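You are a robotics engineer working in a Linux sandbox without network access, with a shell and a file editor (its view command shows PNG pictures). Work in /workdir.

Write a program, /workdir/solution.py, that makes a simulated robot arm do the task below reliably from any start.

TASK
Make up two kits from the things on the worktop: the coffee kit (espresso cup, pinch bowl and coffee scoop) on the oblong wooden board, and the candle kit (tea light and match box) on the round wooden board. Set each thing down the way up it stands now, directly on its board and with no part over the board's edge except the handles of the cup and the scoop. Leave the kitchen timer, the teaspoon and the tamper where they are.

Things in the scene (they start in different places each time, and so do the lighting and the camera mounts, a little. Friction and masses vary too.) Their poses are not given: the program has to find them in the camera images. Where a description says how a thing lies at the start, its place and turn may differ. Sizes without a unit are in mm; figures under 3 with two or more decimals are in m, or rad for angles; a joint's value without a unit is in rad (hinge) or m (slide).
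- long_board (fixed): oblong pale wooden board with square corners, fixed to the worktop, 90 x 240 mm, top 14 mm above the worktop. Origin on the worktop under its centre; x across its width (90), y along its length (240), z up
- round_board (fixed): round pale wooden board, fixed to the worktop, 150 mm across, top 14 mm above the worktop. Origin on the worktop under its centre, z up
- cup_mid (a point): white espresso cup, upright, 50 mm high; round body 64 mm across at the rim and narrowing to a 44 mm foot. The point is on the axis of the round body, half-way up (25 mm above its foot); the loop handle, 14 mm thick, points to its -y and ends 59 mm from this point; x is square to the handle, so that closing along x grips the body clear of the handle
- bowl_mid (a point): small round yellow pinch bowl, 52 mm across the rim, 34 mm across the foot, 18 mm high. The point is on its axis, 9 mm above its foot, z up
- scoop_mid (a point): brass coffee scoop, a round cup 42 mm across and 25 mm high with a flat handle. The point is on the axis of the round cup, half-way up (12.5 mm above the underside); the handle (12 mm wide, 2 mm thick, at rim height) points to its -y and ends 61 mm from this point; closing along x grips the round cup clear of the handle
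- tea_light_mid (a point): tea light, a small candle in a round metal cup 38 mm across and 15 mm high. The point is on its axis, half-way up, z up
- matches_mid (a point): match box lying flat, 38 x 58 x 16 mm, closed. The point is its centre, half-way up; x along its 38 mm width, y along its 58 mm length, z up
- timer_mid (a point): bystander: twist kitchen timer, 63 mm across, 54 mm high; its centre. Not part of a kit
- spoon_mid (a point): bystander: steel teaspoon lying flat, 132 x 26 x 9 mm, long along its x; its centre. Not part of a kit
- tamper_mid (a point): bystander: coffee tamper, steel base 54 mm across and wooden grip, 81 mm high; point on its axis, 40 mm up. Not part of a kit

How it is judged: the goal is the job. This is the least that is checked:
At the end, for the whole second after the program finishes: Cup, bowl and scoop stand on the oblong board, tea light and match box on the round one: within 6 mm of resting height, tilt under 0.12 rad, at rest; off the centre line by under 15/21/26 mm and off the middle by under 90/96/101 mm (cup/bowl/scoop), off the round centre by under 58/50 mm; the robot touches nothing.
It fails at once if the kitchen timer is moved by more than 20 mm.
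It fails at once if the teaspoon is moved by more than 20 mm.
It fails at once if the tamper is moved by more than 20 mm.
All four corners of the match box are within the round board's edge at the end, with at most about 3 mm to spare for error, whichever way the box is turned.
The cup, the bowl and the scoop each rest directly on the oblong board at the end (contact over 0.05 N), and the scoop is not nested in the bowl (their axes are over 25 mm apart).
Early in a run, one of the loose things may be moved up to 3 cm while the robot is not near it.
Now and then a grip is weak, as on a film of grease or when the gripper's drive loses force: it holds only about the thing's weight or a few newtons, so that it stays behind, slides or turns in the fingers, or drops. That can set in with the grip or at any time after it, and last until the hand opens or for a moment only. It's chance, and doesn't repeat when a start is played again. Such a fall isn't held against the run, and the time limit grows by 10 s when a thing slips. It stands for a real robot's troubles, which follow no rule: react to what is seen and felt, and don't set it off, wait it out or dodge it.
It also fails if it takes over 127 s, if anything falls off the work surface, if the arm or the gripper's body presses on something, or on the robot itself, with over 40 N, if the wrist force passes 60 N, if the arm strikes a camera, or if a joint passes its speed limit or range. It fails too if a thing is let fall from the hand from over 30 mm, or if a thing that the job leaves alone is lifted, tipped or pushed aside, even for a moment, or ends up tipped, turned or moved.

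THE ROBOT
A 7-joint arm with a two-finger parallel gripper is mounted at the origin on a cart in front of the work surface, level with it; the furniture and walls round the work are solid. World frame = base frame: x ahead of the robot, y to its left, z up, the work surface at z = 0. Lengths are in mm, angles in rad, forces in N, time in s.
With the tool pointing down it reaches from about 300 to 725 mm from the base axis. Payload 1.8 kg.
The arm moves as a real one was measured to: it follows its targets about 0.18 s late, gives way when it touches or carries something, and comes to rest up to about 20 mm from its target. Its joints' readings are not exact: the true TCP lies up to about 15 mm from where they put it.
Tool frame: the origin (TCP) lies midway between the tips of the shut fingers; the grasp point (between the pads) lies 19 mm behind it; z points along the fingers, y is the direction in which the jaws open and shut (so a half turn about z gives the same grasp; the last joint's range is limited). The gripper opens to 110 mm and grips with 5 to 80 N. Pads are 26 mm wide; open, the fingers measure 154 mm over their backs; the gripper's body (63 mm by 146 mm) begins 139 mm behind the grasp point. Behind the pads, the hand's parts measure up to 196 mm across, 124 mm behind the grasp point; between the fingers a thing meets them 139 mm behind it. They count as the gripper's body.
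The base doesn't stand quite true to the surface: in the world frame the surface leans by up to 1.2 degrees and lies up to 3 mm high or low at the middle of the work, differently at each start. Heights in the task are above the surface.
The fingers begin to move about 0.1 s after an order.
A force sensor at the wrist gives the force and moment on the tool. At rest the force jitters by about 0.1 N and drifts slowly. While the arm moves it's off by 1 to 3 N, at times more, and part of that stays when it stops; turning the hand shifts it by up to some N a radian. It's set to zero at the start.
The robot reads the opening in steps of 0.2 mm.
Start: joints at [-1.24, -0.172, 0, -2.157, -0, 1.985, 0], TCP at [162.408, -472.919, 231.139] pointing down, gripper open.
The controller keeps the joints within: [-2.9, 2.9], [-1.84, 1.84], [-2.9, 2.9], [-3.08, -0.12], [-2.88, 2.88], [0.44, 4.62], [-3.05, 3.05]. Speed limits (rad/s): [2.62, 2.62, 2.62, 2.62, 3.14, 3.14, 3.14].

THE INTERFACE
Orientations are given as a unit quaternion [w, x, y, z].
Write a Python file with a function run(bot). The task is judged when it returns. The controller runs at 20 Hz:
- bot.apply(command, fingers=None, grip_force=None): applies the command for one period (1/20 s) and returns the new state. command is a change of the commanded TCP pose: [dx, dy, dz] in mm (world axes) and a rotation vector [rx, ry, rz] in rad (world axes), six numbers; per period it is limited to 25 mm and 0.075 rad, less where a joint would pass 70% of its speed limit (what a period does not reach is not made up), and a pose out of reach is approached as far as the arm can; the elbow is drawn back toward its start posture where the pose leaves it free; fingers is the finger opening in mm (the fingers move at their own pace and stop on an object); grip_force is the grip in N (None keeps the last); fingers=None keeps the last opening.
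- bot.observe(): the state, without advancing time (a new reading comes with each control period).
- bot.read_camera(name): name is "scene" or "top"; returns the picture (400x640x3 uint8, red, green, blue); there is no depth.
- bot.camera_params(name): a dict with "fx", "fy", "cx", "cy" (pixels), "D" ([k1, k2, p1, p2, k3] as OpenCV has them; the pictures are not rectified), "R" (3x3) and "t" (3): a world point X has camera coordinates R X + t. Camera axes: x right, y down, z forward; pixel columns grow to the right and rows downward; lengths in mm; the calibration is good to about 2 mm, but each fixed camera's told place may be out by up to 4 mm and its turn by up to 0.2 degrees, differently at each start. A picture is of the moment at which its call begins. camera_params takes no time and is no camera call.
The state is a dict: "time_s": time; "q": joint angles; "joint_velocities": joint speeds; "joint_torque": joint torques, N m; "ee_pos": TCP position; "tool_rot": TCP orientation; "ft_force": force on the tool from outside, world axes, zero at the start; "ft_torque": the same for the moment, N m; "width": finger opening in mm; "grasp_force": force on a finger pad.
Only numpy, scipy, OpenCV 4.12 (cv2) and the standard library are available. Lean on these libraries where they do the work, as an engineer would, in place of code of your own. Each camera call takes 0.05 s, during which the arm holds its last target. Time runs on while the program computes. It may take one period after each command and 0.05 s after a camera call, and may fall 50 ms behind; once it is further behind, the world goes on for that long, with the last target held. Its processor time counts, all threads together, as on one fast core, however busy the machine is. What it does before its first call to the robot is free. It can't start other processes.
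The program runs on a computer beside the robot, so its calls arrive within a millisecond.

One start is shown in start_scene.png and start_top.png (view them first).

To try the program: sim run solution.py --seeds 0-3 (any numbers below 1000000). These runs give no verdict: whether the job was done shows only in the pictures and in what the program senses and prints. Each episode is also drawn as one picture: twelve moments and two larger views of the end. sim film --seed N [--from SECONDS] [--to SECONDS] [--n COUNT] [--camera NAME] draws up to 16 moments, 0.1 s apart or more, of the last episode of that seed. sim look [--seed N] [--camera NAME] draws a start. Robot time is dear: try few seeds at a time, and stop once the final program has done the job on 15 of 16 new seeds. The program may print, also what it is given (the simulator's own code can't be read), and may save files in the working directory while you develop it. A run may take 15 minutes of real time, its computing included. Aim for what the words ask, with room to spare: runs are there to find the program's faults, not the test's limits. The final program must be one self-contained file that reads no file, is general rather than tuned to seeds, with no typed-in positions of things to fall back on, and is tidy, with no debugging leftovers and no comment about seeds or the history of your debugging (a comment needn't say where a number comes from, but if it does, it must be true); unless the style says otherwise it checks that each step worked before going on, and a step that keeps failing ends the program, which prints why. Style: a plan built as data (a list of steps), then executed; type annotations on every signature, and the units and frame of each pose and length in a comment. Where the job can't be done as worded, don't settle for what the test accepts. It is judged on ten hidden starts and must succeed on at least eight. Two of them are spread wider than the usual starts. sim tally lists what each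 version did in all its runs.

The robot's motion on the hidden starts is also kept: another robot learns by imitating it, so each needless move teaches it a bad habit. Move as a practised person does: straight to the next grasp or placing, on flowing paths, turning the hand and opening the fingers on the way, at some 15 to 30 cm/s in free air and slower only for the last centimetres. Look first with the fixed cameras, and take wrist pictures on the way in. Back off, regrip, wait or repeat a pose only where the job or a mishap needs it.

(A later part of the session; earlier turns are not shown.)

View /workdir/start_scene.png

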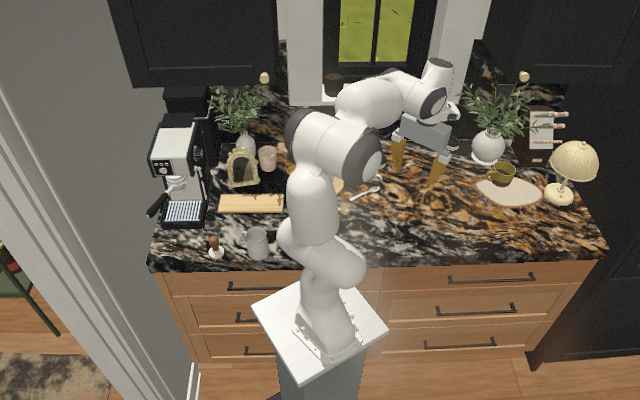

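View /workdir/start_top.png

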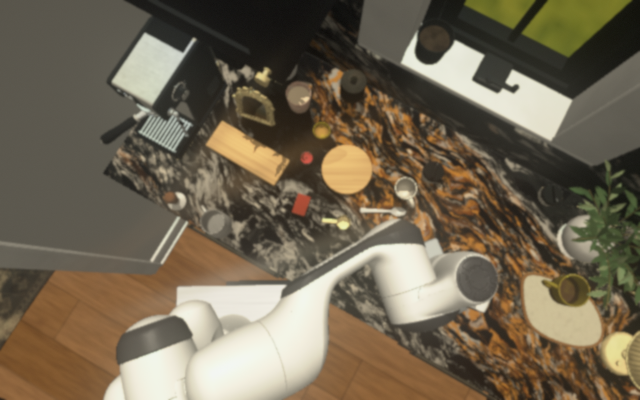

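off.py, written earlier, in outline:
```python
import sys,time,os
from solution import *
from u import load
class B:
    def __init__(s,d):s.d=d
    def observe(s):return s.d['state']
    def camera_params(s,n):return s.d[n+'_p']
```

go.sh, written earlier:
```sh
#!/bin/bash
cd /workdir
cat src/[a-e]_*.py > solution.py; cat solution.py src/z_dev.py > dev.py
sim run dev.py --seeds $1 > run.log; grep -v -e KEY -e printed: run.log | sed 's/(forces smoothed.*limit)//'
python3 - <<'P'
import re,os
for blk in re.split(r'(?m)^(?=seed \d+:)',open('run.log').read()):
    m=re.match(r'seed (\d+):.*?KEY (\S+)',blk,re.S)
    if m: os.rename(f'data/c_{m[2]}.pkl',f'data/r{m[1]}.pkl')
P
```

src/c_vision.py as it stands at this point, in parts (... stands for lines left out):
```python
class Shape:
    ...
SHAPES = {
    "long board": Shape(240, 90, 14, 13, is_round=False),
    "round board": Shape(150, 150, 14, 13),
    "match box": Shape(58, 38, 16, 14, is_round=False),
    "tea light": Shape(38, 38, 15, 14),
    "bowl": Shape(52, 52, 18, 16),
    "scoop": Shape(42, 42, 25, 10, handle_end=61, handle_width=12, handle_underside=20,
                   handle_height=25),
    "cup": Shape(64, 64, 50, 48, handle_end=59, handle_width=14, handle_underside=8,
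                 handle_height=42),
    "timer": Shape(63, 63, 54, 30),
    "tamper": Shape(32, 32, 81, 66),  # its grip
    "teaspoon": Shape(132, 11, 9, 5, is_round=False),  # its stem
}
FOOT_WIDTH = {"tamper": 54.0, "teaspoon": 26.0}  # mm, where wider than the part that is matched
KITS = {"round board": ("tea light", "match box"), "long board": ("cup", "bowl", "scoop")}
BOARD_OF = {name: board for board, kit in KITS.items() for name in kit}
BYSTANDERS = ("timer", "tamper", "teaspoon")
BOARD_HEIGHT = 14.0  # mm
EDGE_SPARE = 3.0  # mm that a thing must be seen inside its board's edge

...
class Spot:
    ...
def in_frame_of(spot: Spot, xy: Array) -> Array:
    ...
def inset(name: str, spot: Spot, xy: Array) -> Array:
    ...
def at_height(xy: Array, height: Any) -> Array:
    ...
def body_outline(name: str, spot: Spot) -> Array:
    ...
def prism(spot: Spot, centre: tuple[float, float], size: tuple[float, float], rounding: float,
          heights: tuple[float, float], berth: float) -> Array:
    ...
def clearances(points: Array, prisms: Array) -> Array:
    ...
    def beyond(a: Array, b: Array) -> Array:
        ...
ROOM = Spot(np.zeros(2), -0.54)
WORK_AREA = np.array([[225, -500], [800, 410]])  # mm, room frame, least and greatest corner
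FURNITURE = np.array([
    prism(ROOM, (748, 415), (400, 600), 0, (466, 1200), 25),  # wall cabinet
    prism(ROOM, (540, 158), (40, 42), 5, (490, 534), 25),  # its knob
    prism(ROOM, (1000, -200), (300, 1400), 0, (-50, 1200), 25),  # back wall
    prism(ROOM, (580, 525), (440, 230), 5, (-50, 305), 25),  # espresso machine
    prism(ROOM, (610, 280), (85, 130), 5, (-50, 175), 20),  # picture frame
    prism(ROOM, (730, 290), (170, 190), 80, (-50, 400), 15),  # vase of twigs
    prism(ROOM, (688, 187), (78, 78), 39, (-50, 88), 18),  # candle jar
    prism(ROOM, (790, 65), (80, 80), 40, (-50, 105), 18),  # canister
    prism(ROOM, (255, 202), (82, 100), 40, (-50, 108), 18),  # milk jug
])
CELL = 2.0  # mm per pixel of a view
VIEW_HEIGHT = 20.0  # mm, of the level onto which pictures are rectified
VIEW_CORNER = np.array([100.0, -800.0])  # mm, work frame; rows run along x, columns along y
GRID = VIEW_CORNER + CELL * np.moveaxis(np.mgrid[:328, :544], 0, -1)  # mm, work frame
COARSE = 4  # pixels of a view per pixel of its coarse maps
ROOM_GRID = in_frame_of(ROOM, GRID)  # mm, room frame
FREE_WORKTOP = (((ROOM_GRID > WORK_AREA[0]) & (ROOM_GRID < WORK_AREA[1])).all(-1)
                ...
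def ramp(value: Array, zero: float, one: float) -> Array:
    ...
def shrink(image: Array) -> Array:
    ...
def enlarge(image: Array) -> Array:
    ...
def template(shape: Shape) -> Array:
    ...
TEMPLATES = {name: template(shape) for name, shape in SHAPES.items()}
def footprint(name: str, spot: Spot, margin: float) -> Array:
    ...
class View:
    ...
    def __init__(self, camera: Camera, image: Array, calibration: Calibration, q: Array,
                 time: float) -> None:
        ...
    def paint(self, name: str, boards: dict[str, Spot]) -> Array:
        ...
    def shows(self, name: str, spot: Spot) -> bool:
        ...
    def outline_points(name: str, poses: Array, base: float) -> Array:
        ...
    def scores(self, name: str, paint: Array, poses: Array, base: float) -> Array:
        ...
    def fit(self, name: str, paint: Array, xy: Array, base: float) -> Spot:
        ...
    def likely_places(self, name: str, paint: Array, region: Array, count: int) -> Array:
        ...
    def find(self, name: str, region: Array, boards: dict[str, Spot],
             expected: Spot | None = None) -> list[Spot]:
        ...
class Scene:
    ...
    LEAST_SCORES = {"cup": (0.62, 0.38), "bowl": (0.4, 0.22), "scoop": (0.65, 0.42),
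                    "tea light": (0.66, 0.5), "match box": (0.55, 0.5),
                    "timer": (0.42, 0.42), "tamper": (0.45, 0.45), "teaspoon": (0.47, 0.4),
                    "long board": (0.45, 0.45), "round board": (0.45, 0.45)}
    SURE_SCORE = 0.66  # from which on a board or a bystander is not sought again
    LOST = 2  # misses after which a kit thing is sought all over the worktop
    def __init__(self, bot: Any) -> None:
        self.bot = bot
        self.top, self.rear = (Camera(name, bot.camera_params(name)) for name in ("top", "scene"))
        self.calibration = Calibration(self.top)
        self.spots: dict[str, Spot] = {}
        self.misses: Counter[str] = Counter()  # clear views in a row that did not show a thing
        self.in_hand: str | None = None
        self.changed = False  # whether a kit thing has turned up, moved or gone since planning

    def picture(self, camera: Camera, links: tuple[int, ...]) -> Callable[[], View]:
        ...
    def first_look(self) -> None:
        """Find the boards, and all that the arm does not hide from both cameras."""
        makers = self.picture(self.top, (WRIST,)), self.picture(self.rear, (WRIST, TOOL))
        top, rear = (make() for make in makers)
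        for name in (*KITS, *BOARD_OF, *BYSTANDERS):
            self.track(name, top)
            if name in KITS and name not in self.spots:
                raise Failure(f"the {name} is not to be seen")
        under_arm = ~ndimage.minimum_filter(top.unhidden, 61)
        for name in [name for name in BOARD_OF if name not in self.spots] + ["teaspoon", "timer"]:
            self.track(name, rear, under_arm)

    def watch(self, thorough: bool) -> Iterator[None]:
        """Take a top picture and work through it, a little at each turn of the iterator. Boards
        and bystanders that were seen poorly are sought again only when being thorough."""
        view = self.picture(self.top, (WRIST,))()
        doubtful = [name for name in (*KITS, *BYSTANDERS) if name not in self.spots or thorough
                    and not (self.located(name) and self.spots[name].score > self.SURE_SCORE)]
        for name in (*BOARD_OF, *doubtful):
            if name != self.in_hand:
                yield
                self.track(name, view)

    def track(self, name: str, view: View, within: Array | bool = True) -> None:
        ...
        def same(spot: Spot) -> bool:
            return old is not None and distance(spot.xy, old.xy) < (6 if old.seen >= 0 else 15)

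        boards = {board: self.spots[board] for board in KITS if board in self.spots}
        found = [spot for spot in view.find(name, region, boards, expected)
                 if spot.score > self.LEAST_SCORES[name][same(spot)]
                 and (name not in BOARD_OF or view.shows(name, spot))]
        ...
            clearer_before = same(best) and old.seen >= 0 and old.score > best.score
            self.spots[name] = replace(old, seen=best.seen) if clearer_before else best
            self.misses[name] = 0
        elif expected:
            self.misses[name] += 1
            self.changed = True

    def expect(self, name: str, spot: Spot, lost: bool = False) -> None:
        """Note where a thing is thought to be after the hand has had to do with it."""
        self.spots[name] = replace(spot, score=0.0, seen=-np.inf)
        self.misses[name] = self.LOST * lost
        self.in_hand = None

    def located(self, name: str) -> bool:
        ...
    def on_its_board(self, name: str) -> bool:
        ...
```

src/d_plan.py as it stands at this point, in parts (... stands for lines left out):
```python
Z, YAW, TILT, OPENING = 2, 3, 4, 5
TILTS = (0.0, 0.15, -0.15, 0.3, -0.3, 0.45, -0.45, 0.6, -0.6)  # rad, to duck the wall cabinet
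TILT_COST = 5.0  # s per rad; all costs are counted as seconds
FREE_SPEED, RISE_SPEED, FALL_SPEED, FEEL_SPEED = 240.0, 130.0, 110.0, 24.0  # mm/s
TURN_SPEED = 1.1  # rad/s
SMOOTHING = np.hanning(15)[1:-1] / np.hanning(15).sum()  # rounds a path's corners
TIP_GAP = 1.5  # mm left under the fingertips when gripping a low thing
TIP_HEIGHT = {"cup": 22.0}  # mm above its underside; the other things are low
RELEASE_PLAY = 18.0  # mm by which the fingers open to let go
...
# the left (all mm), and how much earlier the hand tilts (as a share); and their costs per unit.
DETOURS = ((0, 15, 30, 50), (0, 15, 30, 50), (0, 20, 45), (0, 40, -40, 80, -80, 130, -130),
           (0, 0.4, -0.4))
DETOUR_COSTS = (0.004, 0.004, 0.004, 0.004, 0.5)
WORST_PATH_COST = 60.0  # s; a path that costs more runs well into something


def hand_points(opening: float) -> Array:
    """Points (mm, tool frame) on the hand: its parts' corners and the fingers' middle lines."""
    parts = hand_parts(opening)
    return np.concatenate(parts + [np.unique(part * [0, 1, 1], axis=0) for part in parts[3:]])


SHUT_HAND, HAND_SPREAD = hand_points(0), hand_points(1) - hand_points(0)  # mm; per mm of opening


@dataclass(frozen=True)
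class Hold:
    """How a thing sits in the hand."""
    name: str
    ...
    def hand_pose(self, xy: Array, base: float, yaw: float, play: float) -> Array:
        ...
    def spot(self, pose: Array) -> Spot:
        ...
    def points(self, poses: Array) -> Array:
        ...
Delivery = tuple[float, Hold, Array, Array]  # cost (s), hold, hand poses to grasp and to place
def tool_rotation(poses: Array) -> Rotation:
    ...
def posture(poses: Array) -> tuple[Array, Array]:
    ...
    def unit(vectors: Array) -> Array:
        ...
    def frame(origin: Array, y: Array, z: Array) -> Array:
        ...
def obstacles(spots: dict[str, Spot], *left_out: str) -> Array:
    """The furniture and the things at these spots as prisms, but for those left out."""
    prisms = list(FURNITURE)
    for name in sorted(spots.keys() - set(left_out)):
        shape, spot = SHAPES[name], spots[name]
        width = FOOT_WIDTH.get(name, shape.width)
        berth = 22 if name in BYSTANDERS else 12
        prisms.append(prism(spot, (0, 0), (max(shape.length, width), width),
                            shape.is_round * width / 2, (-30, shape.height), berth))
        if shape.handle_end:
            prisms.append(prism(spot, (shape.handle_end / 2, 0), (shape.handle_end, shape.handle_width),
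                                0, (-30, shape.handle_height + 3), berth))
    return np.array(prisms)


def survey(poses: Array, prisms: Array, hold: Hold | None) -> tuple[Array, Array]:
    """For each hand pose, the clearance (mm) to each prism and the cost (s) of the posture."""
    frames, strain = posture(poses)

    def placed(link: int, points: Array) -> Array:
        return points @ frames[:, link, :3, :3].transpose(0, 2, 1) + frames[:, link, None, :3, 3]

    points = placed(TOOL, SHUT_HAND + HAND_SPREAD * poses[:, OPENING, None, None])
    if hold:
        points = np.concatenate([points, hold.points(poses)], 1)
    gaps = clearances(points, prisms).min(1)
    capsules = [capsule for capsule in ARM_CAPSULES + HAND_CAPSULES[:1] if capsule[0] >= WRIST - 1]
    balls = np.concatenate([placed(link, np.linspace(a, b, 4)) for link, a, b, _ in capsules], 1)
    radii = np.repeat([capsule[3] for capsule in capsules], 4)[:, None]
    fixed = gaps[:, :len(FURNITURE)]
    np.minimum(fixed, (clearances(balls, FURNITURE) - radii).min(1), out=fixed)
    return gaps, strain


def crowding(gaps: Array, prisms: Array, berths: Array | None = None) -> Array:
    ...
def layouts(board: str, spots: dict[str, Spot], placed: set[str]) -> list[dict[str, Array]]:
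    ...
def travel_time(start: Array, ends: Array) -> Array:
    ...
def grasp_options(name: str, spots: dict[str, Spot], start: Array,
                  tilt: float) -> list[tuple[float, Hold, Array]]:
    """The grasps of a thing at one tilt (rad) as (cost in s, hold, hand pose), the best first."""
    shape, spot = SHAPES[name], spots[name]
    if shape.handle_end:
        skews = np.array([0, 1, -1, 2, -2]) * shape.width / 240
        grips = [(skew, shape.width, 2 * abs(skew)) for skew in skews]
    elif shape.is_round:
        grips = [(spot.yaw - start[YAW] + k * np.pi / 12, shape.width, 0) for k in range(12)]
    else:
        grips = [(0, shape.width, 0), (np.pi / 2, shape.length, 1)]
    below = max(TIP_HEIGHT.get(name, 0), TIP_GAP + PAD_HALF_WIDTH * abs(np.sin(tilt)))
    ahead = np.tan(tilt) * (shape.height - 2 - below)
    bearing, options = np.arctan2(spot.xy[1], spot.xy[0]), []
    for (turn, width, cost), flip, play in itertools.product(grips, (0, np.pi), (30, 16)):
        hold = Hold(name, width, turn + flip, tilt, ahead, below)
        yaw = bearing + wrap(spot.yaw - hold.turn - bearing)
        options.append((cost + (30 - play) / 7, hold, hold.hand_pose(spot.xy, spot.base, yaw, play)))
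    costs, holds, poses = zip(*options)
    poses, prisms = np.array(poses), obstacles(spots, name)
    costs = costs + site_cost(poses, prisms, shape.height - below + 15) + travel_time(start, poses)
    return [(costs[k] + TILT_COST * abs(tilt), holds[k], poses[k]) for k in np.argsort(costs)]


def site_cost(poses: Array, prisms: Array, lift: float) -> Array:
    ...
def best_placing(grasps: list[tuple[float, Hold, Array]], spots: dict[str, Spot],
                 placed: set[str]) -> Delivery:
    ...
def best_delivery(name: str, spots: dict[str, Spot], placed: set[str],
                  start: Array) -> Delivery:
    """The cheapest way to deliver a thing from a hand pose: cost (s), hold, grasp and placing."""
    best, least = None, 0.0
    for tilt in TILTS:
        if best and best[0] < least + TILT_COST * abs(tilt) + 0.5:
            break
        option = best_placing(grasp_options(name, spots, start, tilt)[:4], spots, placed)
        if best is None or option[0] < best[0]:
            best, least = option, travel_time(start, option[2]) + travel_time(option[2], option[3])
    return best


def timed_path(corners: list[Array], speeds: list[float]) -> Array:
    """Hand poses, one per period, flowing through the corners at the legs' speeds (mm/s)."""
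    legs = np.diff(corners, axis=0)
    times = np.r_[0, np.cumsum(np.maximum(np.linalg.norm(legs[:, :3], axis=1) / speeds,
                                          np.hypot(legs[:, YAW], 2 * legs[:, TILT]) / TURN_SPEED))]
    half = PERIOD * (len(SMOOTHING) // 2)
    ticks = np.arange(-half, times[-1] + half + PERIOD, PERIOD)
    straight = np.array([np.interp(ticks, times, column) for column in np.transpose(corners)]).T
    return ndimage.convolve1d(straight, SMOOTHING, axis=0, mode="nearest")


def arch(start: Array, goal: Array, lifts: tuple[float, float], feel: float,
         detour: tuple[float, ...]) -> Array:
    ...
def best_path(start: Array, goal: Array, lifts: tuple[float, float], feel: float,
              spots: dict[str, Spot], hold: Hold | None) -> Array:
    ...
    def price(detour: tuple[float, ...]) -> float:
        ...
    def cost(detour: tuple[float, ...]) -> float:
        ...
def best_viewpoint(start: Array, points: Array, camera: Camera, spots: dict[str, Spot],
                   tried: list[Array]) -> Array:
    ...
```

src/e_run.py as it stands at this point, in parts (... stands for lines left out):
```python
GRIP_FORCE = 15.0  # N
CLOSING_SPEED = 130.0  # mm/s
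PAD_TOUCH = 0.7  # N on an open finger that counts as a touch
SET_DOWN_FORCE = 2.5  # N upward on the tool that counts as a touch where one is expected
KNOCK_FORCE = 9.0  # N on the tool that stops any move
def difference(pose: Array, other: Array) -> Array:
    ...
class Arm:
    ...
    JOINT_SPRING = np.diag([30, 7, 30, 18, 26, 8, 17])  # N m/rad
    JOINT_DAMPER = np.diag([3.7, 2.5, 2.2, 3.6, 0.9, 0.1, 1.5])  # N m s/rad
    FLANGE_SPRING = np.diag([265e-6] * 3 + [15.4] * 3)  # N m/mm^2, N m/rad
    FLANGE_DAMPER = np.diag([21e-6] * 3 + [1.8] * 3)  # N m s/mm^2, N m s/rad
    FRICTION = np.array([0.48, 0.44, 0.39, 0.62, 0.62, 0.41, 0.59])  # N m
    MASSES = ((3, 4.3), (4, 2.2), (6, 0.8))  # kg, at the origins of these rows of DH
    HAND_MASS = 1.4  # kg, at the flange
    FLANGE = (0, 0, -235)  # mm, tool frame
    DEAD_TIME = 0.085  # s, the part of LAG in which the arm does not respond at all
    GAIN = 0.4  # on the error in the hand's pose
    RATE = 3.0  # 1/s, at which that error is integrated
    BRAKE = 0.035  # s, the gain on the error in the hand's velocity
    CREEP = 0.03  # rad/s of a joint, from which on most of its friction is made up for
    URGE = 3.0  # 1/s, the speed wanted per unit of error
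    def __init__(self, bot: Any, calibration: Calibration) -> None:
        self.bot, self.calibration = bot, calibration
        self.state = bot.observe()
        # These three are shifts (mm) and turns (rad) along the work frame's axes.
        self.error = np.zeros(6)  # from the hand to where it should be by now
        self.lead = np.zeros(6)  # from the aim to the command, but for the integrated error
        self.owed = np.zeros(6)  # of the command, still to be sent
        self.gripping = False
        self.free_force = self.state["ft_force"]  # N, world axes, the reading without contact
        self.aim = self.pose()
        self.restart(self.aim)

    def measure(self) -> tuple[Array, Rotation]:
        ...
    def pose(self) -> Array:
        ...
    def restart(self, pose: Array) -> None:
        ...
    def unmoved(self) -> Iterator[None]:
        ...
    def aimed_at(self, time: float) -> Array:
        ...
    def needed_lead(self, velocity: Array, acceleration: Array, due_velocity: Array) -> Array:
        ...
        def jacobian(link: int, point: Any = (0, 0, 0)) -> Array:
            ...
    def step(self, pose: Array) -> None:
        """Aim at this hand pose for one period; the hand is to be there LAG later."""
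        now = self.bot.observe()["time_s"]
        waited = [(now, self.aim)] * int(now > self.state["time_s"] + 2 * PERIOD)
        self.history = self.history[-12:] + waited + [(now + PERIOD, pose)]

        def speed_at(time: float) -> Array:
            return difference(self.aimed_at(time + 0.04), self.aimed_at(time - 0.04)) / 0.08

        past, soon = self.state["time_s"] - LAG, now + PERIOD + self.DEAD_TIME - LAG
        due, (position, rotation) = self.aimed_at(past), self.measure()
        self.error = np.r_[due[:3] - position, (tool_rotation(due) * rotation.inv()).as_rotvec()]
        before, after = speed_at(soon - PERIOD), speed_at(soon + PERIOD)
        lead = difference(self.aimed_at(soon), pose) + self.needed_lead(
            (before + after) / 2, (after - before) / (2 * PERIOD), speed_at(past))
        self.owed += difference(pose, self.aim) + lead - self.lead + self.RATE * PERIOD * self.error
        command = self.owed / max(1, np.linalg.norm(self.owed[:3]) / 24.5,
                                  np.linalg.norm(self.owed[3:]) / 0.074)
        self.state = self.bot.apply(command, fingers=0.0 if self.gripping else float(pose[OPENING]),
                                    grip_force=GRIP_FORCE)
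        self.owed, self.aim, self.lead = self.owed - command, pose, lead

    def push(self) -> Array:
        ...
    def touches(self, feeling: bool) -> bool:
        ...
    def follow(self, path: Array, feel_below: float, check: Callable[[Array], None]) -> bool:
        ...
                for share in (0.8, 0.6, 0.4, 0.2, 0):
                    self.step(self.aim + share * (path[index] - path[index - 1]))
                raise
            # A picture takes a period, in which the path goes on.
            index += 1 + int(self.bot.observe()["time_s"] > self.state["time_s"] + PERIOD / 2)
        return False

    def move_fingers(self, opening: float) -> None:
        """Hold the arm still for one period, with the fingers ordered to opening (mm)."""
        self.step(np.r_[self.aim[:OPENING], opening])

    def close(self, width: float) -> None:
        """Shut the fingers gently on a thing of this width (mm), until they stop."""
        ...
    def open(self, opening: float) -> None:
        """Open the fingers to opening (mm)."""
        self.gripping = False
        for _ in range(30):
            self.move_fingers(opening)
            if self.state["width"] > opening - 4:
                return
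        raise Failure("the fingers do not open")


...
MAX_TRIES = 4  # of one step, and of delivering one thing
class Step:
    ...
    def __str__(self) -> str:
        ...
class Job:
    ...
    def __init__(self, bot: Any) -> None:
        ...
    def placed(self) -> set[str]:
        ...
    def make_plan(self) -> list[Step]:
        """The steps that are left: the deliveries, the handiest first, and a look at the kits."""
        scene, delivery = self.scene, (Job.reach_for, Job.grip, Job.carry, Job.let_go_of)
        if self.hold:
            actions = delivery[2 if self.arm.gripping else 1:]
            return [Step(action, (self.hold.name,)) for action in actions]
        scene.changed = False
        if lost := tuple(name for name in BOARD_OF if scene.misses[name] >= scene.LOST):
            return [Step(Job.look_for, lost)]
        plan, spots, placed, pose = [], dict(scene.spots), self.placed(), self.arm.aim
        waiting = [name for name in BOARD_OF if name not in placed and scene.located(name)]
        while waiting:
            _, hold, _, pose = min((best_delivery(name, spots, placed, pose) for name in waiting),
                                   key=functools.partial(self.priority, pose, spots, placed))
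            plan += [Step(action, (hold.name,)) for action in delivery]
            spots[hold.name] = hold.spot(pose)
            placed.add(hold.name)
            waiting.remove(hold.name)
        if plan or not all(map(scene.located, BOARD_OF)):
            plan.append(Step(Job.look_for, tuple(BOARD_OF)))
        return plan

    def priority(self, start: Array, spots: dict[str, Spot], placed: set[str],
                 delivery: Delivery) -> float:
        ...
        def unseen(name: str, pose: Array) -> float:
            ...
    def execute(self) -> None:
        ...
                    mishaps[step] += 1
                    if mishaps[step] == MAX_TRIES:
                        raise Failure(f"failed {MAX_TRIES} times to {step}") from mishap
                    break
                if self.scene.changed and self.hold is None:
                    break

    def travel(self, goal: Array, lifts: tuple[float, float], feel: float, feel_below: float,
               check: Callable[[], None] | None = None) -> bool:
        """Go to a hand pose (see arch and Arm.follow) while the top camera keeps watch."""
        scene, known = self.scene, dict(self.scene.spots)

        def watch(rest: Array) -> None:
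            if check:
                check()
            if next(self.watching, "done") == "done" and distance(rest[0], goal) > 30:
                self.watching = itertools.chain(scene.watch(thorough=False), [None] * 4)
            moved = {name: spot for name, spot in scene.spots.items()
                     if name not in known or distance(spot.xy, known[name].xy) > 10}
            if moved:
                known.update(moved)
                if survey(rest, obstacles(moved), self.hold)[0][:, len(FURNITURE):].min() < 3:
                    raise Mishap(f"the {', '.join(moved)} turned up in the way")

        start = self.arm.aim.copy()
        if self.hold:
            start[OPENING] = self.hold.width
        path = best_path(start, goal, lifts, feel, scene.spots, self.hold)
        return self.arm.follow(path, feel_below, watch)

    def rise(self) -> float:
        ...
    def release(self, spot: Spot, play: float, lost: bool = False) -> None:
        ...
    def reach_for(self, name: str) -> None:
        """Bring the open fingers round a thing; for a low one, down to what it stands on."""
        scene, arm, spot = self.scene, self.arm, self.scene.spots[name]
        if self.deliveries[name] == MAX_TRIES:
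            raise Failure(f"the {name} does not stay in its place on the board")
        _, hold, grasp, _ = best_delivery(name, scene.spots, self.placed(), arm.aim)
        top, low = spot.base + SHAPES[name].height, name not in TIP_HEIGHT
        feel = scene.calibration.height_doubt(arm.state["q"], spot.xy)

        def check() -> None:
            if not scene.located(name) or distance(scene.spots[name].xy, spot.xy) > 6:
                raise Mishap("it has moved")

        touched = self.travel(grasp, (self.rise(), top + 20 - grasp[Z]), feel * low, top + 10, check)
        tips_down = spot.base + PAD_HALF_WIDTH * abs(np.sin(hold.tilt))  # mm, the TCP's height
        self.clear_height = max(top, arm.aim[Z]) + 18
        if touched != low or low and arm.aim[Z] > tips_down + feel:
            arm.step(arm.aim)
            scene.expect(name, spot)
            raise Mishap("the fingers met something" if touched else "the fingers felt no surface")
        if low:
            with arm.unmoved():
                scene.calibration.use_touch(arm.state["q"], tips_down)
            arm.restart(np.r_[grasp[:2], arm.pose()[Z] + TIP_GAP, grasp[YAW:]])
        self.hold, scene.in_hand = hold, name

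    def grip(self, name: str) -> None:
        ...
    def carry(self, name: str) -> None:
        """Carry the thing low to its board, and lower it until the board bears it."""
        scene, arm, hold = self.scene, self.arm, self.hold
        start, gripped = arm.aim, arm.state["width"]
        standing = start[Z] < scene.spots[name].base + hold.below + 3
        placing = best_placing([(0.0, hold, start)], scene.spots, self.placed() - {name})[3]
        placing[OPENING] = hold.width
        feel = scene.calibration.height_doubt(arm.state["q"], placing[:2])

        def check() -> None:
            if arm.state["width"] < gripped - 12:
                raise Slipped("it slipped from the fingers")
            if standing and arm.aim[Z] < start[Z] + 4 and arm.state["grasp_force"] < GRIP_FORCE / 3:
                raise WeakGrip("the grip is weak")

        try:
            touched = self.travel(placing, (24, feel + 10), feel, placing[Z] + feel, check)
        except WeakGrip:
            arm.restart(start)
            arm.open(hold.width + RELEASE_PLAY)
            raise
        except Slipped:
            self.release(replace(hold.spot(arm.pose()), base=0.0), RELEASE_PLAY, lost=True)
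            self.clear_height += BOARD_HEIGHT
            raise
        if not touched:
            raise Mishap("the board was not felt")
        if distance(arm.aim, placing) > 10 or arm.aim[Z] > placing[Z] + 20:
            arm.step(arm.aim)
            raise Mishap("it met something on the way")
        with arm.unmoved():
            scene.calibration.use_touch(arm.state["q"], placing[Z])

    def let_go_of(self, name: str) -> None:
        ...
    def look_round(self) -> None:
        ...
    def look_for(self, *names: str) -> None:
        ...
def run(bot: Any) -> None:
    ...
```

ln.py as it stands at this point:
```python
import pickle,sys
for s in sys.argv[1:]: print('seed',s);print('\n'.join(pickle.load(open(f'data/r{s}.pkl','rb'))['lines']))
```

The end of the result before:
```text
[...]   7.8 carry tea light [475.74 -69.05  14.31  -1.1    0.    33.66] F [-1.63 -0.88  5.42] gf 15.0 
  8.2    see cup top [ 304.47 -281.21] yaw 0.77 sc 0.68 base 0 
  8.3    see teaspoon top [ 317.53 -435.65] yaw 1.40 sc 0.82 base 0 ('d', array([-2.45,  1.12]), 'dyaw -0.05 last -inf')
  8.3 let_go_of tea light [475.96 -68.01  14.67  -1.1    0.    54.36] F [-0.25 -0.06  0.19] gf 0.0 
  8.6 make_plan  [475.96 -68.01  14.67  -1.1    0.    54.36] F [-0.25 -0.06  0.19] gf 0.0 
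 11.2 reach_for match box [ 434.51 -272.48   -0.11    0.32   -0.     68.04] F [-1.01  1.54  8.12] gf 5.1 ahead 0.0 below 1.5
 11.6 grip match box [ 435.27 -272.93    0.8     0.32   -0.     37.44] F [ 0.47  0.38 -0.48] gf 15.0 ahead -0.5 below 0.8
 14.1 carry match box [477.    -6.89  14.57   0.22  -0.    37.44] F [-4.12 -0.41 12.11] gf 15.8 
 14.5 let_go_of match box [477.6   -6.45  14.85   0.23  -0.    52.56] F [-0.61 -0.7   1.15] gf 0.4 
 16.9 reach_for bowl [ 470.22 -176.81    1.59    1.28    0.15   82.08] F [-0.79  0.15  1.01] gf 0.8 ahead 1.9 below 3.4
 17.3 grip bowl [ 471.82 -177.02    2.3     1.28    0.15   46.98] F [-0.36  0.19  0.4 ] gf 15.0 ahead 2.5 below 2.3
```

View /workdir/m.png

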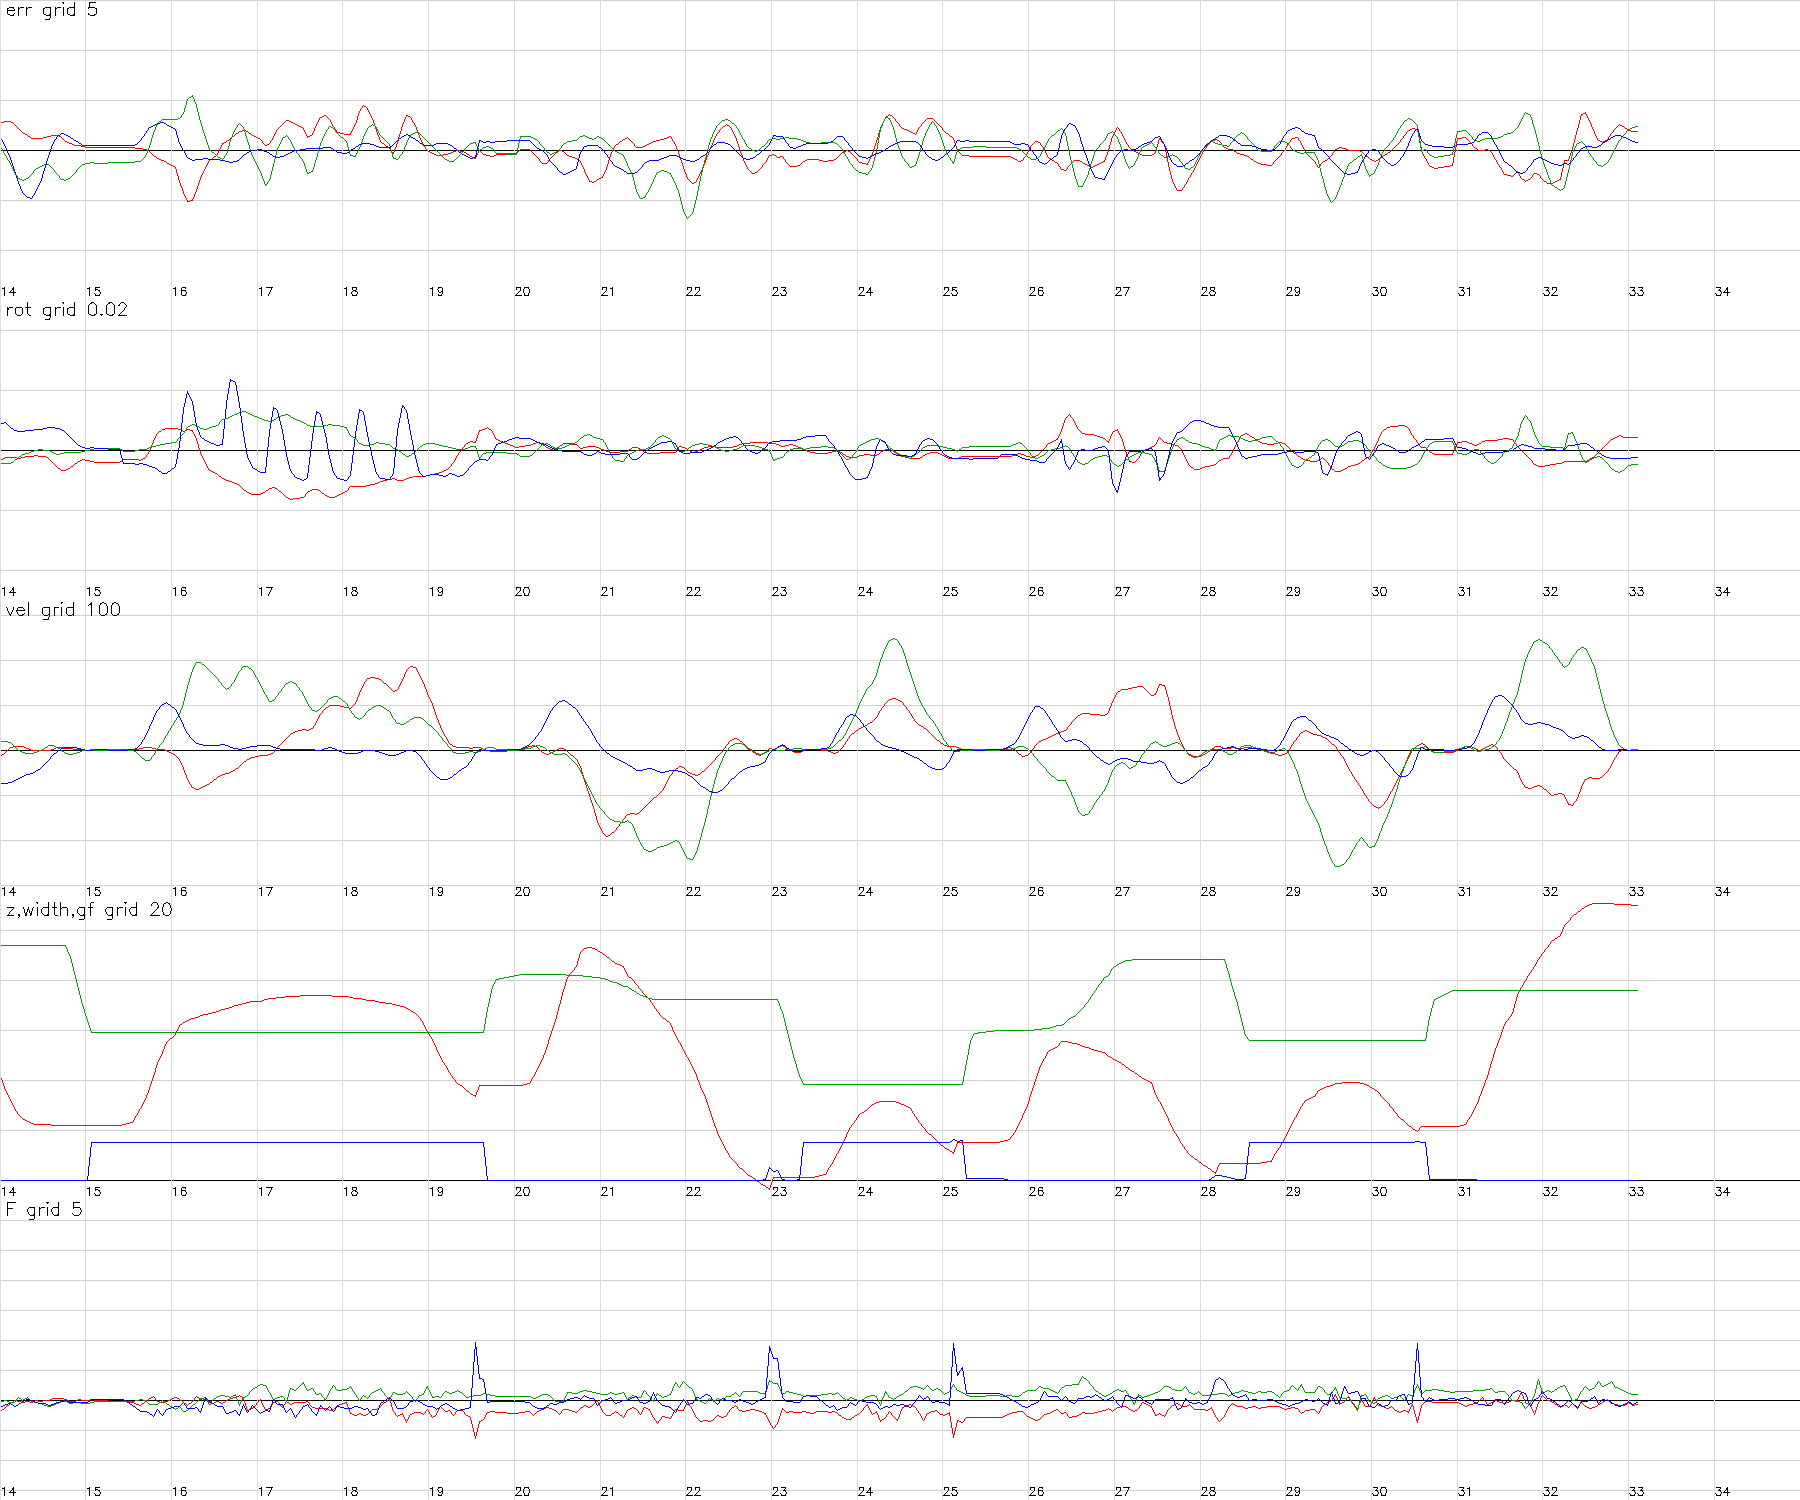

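```bash
cd /workdir; python3 ln.py 100 | grep "see tea l"; python3 - <<'E'
def sub(t,a,b):
    assert a in t,a
    return t.replace(a,b)
def cut(t,a,b,new):
    i=t.index(a);j=t.index(b,i) if b else len(t);return t[:i]+new+t[j:]
t=open('src/c_vision.py').read()
t=sub(t,"FOOT_WIDTH =","ANYTHING = Shape(90, 90, 54, 0)  # stands in for whatever may be in a blind spot\nFOOT_WIDTH =")
t=sub(t,"and (name not in BOARD_OF or view.shows(name, spot))]","and (not expected or view.shows(name, spot))]")
t=sub(t,'''        self.in_hand: str | None = None
''','''        self.blind = GRID[::35, ::35][FREE_WORKTOP[::35, ::35]]  # mm, places not yet seen
        self.in_hand: str | None = None
''')
t=sub(t,'''        under_arm = ~''','''        self.blind = self.blind[self.top.hidden(at_height(self.blind, 0.0), top.frames)]
        under_arm = ~''')
t=sub(t,'''        doubtful = [name''','''        self.blind = self.blind[self.top.hidden(at_height(self.blind, 0.0), view.frames, 40)]
        doubtful = [name''')
t=sub(t,'''    def expect(self''','''    def taken_spots(self) -> dict[str, Spot]:
        """The things' spots and, while a tall thing has yet to be found, the blind spots."""
        if {"cup", "scoop", "timer"} <= self.spots.keys():
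            return dict(self.spots)
        return self.spots | {f"blind spot {k}": Spot(xy) for k, xy in enumerate(self.blind)}

    def expect(self''')
open('src/c_vision.py','w').write(t)

t=open('src/d_plan.py').read()
t=sub(t,"        shape, spot = SHAPES[name], spots[name]\n        width = FOOT","        shape, spot = SHAPES.get(name, ANYTHING), spots[name]\n        width = FOOT")
t=cut(t,"def hand_points","\n\nSHUT_HAND",'''def hand_points(opening: float) -> Array:
    """Points (mm, tool frame) on the hand, close together near the fingertips."""
    backs = (0, 12, 24, 36, 50, 80)
    fingers = [(x * PAD_HALF_WIDTH, side * (opening / 2 + y * thickness), -back)
               for back, thickness in zip(backs, np.interp(backs, FINGER_BACK, FINGER_THICKNESS))
               for side, x, y in itertools.product((1, -1), (-1, 0, 1), (0, 1))]
    return np.concatenate([*hand_parts(opening)[:3], fingers])
''')
t=sub(t,'''    """The grasps of a thing at one tilt (rad) as (cost in s, hold, hand pose), the best first."""''','''    """The best grasps of a thing at one tilt (rad), with the hand turned either way, each as
    (cost in s, hold, hand pose)."""''')
t=sub(t,'''    return [(costs[k] + TILT_COST * abs(tilt), holds[k], poses[k]) for k in np.argsort(costs)]''','''    order = np.argsort(costs)
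    leftward = poses[order, YAW] > bearing
    return [(costs[k] + TILT_COST * abs(tilt), holds[k], poses[k])
            for k in (*order[leftward][:3], *order[~leftward][:3])]''')
t=sub(t,"start, tilt)[:4], spots","start, tilt), spots")
t=cut(t,"    legs = np.diff(corners","    half = PERIOD",'''    x, y, z, yaw, tilt, _ = np.transpose(corners)
    turning = np.maximum(abs(np.diff(yaw)), 0.8 * abs(np.diff(yaw - np.arctan2(y, x))))
    turning = np.hypot(turning * (1 + 1.5 * abs(tilt[1:])), 2 * np.diff(tilt)) / TURN_SPEED
    going = np.linalg.norm(np.diff([x, y, z]), axis=0) / speeds
    times = np.r_[0, np.cumsum(np.maximum(going, turning))]
''')
t=sub(t,'''    gaps = clearances(points, prisms).min(1)
''','''    gaps = clearances(poses[:, :3], prisms)
    near = gaps.min(0) < 110 + prisms[:, -2].clip(max=150)
    gaps[:, near] = clearances(points, prisms[near]).min(1)
''')
open('src/d_plan.py','w').write(t)

t=open('src/e_run.py').read()
t=sub(t,'''        self.gripping = False
        self.free''','''        self.gripping = False
        self.picture_next = False  # whether the next command has to last through a picture
        self.free''')
t=sub(t,'''        self.owed += difference(pose, self.aim) + lead''','''        if self.picture_next:
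            lead, self.picture_next = lead + after * PERIOD / 2, False
        self.owed += difference(pose, self.aim) + lead''')
t=sub(t,"self.watching = itertools.chain(scene.watch(thorough=False), [None] * 4)","self.watching = self.glance()")
t=sub(t,'''    def travel(self''','''    def glance(self) -> Iterator[None]:
        """Take a top picture on the move and work through it, a little in each period."""
        self.arm.picture_next = True
        yield
        yield from self.scene.watch(thorough=False)
        yield from [None] * 3

    def travel(self''')
t=sub(t,"[], dict(scene.spots), self.placed()","[], scene.taken_spots(), self.placed()")
t=sub(t,"feel, scene.spots, self.hold)","feel, scene.taken_spots(), self.hold)")
t=sub(t,"best_delivery(name, scene.spots,","best_delivery(name, scene.taken_spots(),")
t=sub(t,'''            arm.restart(start)
''','''            arm.settle(start)
''')
t=sub(t,'''    def move_fingers(''','''    def settle(self, pose: Array) -> None:
        """Return to a hand pose that has only just been left."""
        self.restart(pose)
        for period in range(12):
            self.step(pose)
            if period >= 3 and self.error[Z] > -1.5:
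                break

    def move_fingers(''')
open('src/e_run.py','w').write(t)
E
cat > mc.py <<'E'
from off import *
from multiprocessing import Pool
W=lambda n,u:n*heading(ROOM.yaw)+u*heading(ROOM.yaw+np.pi/2)
def one(s):
    r=np.random.default_rng(s);name=list(BOARD_OF)[s%5];b=list(KITS)[::r.choice([1,-1])]
    while 1:
        sp={b[0]:Spot(W(r.uniform(360,490),r.uniform(80,270+50*(b[0][0]=='r'))),ROOM.yaw+np.pi/2+r.uniform(-.45,.2)),b[1]:Spot(W(r.uniform(570,730),r.uniform(-240,20)),ROOM.yaw+np.pi/2+r.uniform(-.45,.2))}
        n,u=r.uniform(380,690),r.uniform(20,230);x=Spot(W(n,u),r.uniform(0,6.28))
        pts=np.r_[body_outline(name,x),[x.xy+SHAPES[name].handle_end*heading(x.yaw)]]
        if all(inset(k,v,body_outline(name,x)).max()<-8 and clearances(at_height(body_outline(k,v),0.),FURNITURE).min()>10 for k,v in sp.items()) and clearances(at_height(pts,0.),FURNITURE).min()>15:break
    sp[name]=x;st=np.r_[sp[b[r.integers(2)]].xy,16,-.5,0,60];t=time.time()
    c,h,g,p=best_delivery(name,sp,set(),st);g2=g.copy();g2[5]=h.width;p2=p.copy();p2[5]=h.width;t1=time.time()-t
    try:
        A=best_path(st,g,(32,SHAPES[name].height-h.below+20),0,sp,None);Bp=best_path(g2,p2,(24,17),0,sp,h);t2=time.time()-t-t1
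        sp[name]=h.spot(p);C=best_path(p,np.r_[380,-280,2,-.6,0,70],(SHAPES[name].height+18-h.below,35),0,sp,None)
    except Mishap: return (-99,99,s,name,round(n),round(u),h.tilt,c,0,0)
    G,S=survey(np.r_[A,Bp,C],FURNITURE,None)
    return (round(float(G.min()),1),round(float(S.max()),1),s,name,round(n),round(u),h.tilt,int(G.min(0).argmin()),round(t1,2),round(t2,2))
O=Pool(4).map(one,range(600))
print(np.percentile([o[0] for o in O],[1,5,20,50]),np.percentile([o[-2:] for o in O],[50,95],axis=0)*100)
for o in sorted(O)[:14]+sorted(O,key=lambda o:-o[1])[:6]:print(o)
E
OMP_NUM_THREADS=1 python3 mc.py
```

```text
  0.2    see tea light top [ 484.56 -520.75] yaw 0.00 sc 0.85 base 0 
 23.0    see tea light top [463.52 -66.05] yaw 0.00 sc 0.92 base 14 ('d', array([-11.65,   1.88]), 'dyaw -0.11 last -inf')
[-8.6  5.5 19.  26.3] [[ 7.   6. ]
 [42.2 17. ]]
(-16.9, 0.0, 589, 'scoop', 678, 110, -0.3, 6, 0.12, 0.15)
(-12.6, 0.0, 182, 'cup', 600, 165, 0.6, 6, 0.14, 0.24)
(-12.1, 0.0, 547, 'cup', 400, 148, 0.0, 3, 0.02, 0.01)
(-9.9, 0.0, 522, 'cup', 425, 102, 0.0, 3, 0.02, 0.07)
(-9.0, 0.0, 211, 'match box', 663, 112, -0.6, 3, 0.68, 0.2)
(-8.8, 0.0, 498, 'bowl', 537, 82, 0.3, 0, 0.06, 0.12)
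(-8.6, 0.0, 113, 'bowl', 495, 230, 0.15, 3, 0.04, 0.12)
(-8.6, 0.0, 407, 'cup', 639, 60, -0.15, 3, 0.04, 0.07)
(-7.2, 4.7, 217, 'cup', 571, 156, -0.3, 4, 0.14, 0.13)
(-5.7, 0.0, 541, 'match box', 620, 86, 0.45, 0, 0.42, 0.18)
(-5.5, 0.0, 290, 'tea light', 463, 206, 0.0, 3, 0.05, 0.06)
(-4.3, 0.1, 322, 'cup', 534, 113, -0.3, 3, 0.08, 0.12)
(-4.3, 9.4, 206, 'match box', 605, 162, -0.3, 4, 0.57, 0.06)
(-4.1, 0.0, 357, 'cup', 589, 166, 0.6, 6, 0.16, 0.2)
(10.4, 12.9, 124, 'scoop', 562, 113, -0.3, 0, 0.15, 0.13)
(-4.3, 9.4, 206, 'match box', 605, 162, -0.3, 4, 0.57, 0.06)
(18.2, 7.1, 529, 'scoop', 632, 104, -0.3, 0, 0.16, 0.14)
(32.2, 5.6, 62, 'cup', 555, 151, -0.3, 4, 0.14, 0.01)
(9.9, 4.9, 164, 'scoop', 675, 101, -0.3, 6, 0.12, 0.13)
(-7.2, 4.7, 217, 'cup', 571, 156, -0.3, 4, 0.14, 0.13)
```

```bash
cd /workdir; python3 - <<'E'
t=open('mc.py').read()
t=t[:t.index("O=Pool")].replace("    return (round(float(G","    X=np.r_[A,Bp,C];i=G.min(1).argmin();print(s,name,G.min().round(),G[i].argmin(),'idx',i,np.cumsum([len(A),len(Bp),len(C)]),in_frame_of(ROOM,X[i,:2]),X[i,2:],'place',in_frame_of(ROOM,p[:2]),p[3],'grasp',in_frame_of(ROOM,g[:2]),g[3],'cost %.1f'%c)\n    return (round(float(G")
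exec(t)
for s in (589,182,547,522,211,498,113,407,217,541,290,322):one(s)
E
```

```text
589 scoop -17.0 6 idx 38 [ 48  84 127] [683.9 109.5] [14.  -0.6 -0.3 58. ] place [631.9 -28.3] -0.10878417265342377 grasp [683.9 109.5] -0.5658744320498426 cost 84.6
182 cup -13.0 6 idx 77 [ 86 137 214] [598.2 182.8] [26.  -2.   0.6 80. ] place [398.8 230.6] -1.971960125436224 grasp [598.2 182.8] -2.015735306760474 cost 69.0
547 cup -12.0 3 idx 0 [ 44 101 152] [439.5 319.2] [16.  -0.5  0.  60. ] place [ 713.7 -131.5] -0.962253359509855 grasp [400.  148.4] -0.85795693278612 cost 2.6
522 cup -10.0 3 idx 0 [ 55 109 164] [445.2 316.9] [16.  -0.5  0.  60. ] place [729.1 -49.5] 0.35217155669716305 grasp [425.  101.7] 0.9041877259562205 cost 3.4
211 match box -9.0 3 idx 0 [ 69 118 200] [442.3 316.1] [16.  -0.5  0.  60. ] place [419.1 306.1] 1.2845097610378726 grasp [663.7 115. ] 0.7507869230002703 cost 7.0
498 bowl -9.0 0 idx 10 [ 62 101 169] [719.8   3.2] [38.2 -0.5  0.  60.4] place [727.1   7.2] -2.454370427223273 grasp [536.3  85.1] -1.8089969389957474 cost 4.1
113 bowl -9.0 3 idx 0 [ 81 127 202] [425.3 315.6] [16.  -0.5  0.  60. ] place [597.1 -26.6] 1.8175924346843408 grasp [496.9 229. ] 2.117993877991494 cost 5.1
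407 cup -9.0 3 idx 0 [ 67 103 145] [393.3 315.6] [16.  -0.5  0.  60. ] place [587.  -94.8] -0.22313209016236213 grasp [642.5  61.6] -0.17819641432167815 cost 3.6
217 cup -7.0 4 idx 51 [ 63 103 160] [579. 155.] [36.8 -0.6 -0.3 80. ] place [407.1 255.8] -0.9253512376941173 grasp [579. 155.] -0.6311144302532471 cost 48.3
541 match box -6.0 0 idx 10 [ 65 111 177] [716.6  -1.8] [38.1 -0.5  0.  60.1] place [410.2 254.1] -1.9118084075009114 grasp [619.7  89.1] -1.8910208179124353 cost 5.0
290 tea light -6.0 3 idx 0 [ 46  78 133] [475.5 312.6] [16.  -0.5  0.  60. ] place [444.6 294.1] 0.5243947561029237 grasp [463.1 206.4] 0.5471975511965981 cost 1.6
322 cup -4.0 3 idx 0 [ 53  97 149] [446.2 311.4] [16.  -0.5  0.  60. ] place [712.3 -59.9] -1.0987723839021628 grasp [541.  109.3] -1.0577710248200332 cost 4.5
```

```bash
cd /workdir; python3 - <<'E'
t=open('src/d_plan.py').read()
t=t.replace("np.array([0, 1, -1, 2, -2]) * shape.width / 240","np.arange(-3, 4)").replace("[(skew, shape.width, 2 * abs(skew)) for skew in skews]","[(skew * shape.width / 245, shape.width, 0.35 * skew ** 2) for skew in skews]")
open('src/d_plan.py','w').write(t)
E
cat > brush.py <<'E'
import pickle,sys,numpy as np
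for s in sys.argv[1:]:
    d=pickle.load(open(f'data/r{s}.pkl','rb'));o=[]
    for n,a,t0,t1 in d['ev']:
        if n in('reach_for','look_for'):
            L=[l for l in d['log'] if t0<l[0]['time_s']<t1-.2]
            o+=['%.1f:%.2f'%(l[0]['time_s'],l[0]['grasp_force']) for l in L if l[0]['grasp_force']>.005 and l[0]['ee_pos'][2]>L[0][0]['ee_pos'][2]+2 or l[0]['grasp_force']>.005 and l[0]['time_s']>t0+1.2]
    if o: print(s,o)
E
python3 brush.py 0 1 2 3 5 10 14 15 17 20 21 26 35 39 100 101 102 103; ./go.sh 104-111;python3 brush.py $(seq 104 111)
```

```text
seed 104: ran (37.75 s, 2.7 s of it while the program computed)
  peaks : {'wrist_N': 7.42, 'joint_speed': 0.43}
    Both kits are made up.
    err ['tea light 5.4', 'match box 3.9', 'bowl 5.4', 'cup 2.9', 'scoop 4.9']
    margin {'tea light': 16.0, 'match box': 18.3, 'cup': 12.7, 'bowl': 13.0, 'scoop': 21.4}
    furn 20 (#0) q5 0.10 q6 2.61 q7 1.96 tilt 0.02 track 5.8 looks 1
seed 105: ran (43.15 s, 3.8 s of it while the program computed)
  peaks : {'wrist_N': 11.04, 'joint_speed': 0.55}
    Could not carry the tea light: the grip is weak.
    Both kits are made up.
    err ['tea light 16.2', 'bowl 3.6', 'match box 1.4', 'scoop 2.4', 'cup 1.5', 'tea light 1.8']
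    margin {'tea light': 18.6, 'match box': 23.2, 'cup': 11.6, 'bowl': 15.9, 'scoop': 20.4}
    furn 23 (#8) q5 0.61 q6 2.82 q7 1.87 tilt 0.30 track 7.3 looks 1
seed 106: ran (38.01 s, 2.41 s of it while the program computed)
  peaks : {'wrist_N': 8.35, 'joint_speed': 0.49}
    Could not carry the scoop: the grip is weak.
    Could not carry the tea light: the grip is weak.
    Both kits are made up.
    err ['MOVED tea light 23 t7.2-8.4', 'tea light 2.7', 'scoop 3.6', 'match box 1.3', 'cup 4.6', 'bowl 1.8']
    margin {'tea light': 15.6, 'match box': 15.2, 'cup': 6.5, 'bowl': 18.1, 'scoop': 24.0}
    furn 19 (#8) q5 0.34 q6 2.77 q7 2.32 tilt 0.15 track 5.8 looks 1
seed 107: ran (34.59 s, 2.34 s of it while the program computed)
  peaks : {'wrist_N': 10.93, 'joint_speed': 0.46}
    Both kits are made up.
    err ['MOVED bowl 21 t5.5-6.7', 'tea light 0.7', 'scoop 3.5', 'cup 2.1', 'match box 3.2', 'bowl 2.5']
    margin {'tea light': 18.3, 'match box': 25.0, 'cup': 10.6, 'bowl': 16.6, 'scoop': 20.9}
    furn 29 (#0) q5 0.24 q6 2.70 q7 2.03 tilt 0.15 track 5.5 looks 1
seed 108: ran (38.57 s, 3.12 s of it while the program computed)
  peaks : {'wrist_N': 8.62, 'joint_speed': 0.58}
    Both kits are made up.
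    err ['MOVED bowl 25 t1.1-5.1', 'tea light 2.6', 'match box 2.5', 'scoop 2.5', 'bowl 3.3', 'cup 3.4']
    margin {'tea light': 14.2, 'match box': 15.5, 'cup': 13.2, 'bowl': 15.7, 'scoop': 22.1}
    furn 19 (#8) q5 0.65 q6 2.86 q7 2.22 tilt 0.30 track 6.3 looks 1
seed 109: ran (34.84 s, 2.59 s of it while the program computed)
  peaks : {'wrist_N': 11.99, 'joint_speed': 0.47}
    Both kits are made up.
    err ['MOVED tea light 29 t1.8-7.3', 'bowl 4.1', 'tea light 1.8', 'match box 2.2', 'cup 2.8', 'scoop 1.2']
    margin {'tea light': 19.0, 'match box': 18.4, 'cup': 7.8, 'bowl': 17.4, 'scoop': 18.9}
    furn 13 (#8) q5 0.13 q6 2.70 q7 1.63 tilt 0.02 track 7.6 looks 1
seed 110: ran (36.76 s, 3.36 s of it while the program computed)
  peaks : {'wrist_N': 9.59, 'joint_speed': 0.28}
    Could not carry the scoop: the grip is weak.
    Both kits are made up.
    err ['cup 3.2', 'bowl 2.4', 'scoop 2.1', 'tea light 3.9', 'match box 0.7']
    margin {'tea light': 19.1, 'match box': 18.4, 'cup': 8.5, 'bowl': 18.6, 'scoop': 20.8}
    furn 19 (#0) q5 0.14 q6 2.78 q7 0.89 tilt 0.15 track 5.0 looks 1
seed 111: ran (39.39 s, 2.39 s of it while the program computed)
  peaks : {'wrist_N': 12.88, 'joint_speed': 0.47}
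    Could not carry the cup: it slipped from the fingers.
    Both kits are made up.
    err ['match box 0.7', 'bowl 2.2', 'scoop 4.4', 'cup 34.6', 'tea light 3.8', 'cup 6.0']
    margin {'tea light': 16.8, 'match box': 14.3, 'cup': 11.5, 'bowl': 18.6, 'scoop': 22.0}
    furn 25 (#0) q5 0.55 q6 2.72 q7 1.87 tilt 0.30 track 6.6 looks 2
seed 104 drawn, picture: /workdir/pics/film_77_104.png
seed 105 drawn, picture: /workdir/pics/film_77_105.png
seed 106 drawn, picture: /workdir/pics/film_77_106.png
seed 107 drawn, picture: /workdir/pics/film_77_107.png
seed 108 drawn, picture: /workdir/pics/film_77_108.png
seed 109 drawn, picture: /workdir/pics/film_77_109.png
seed 110 drawn, picture: /workdir/pics/film_77_110.png
seed 111 drawn, picture: /workdir/pics/film_77_111.png
8 run
```

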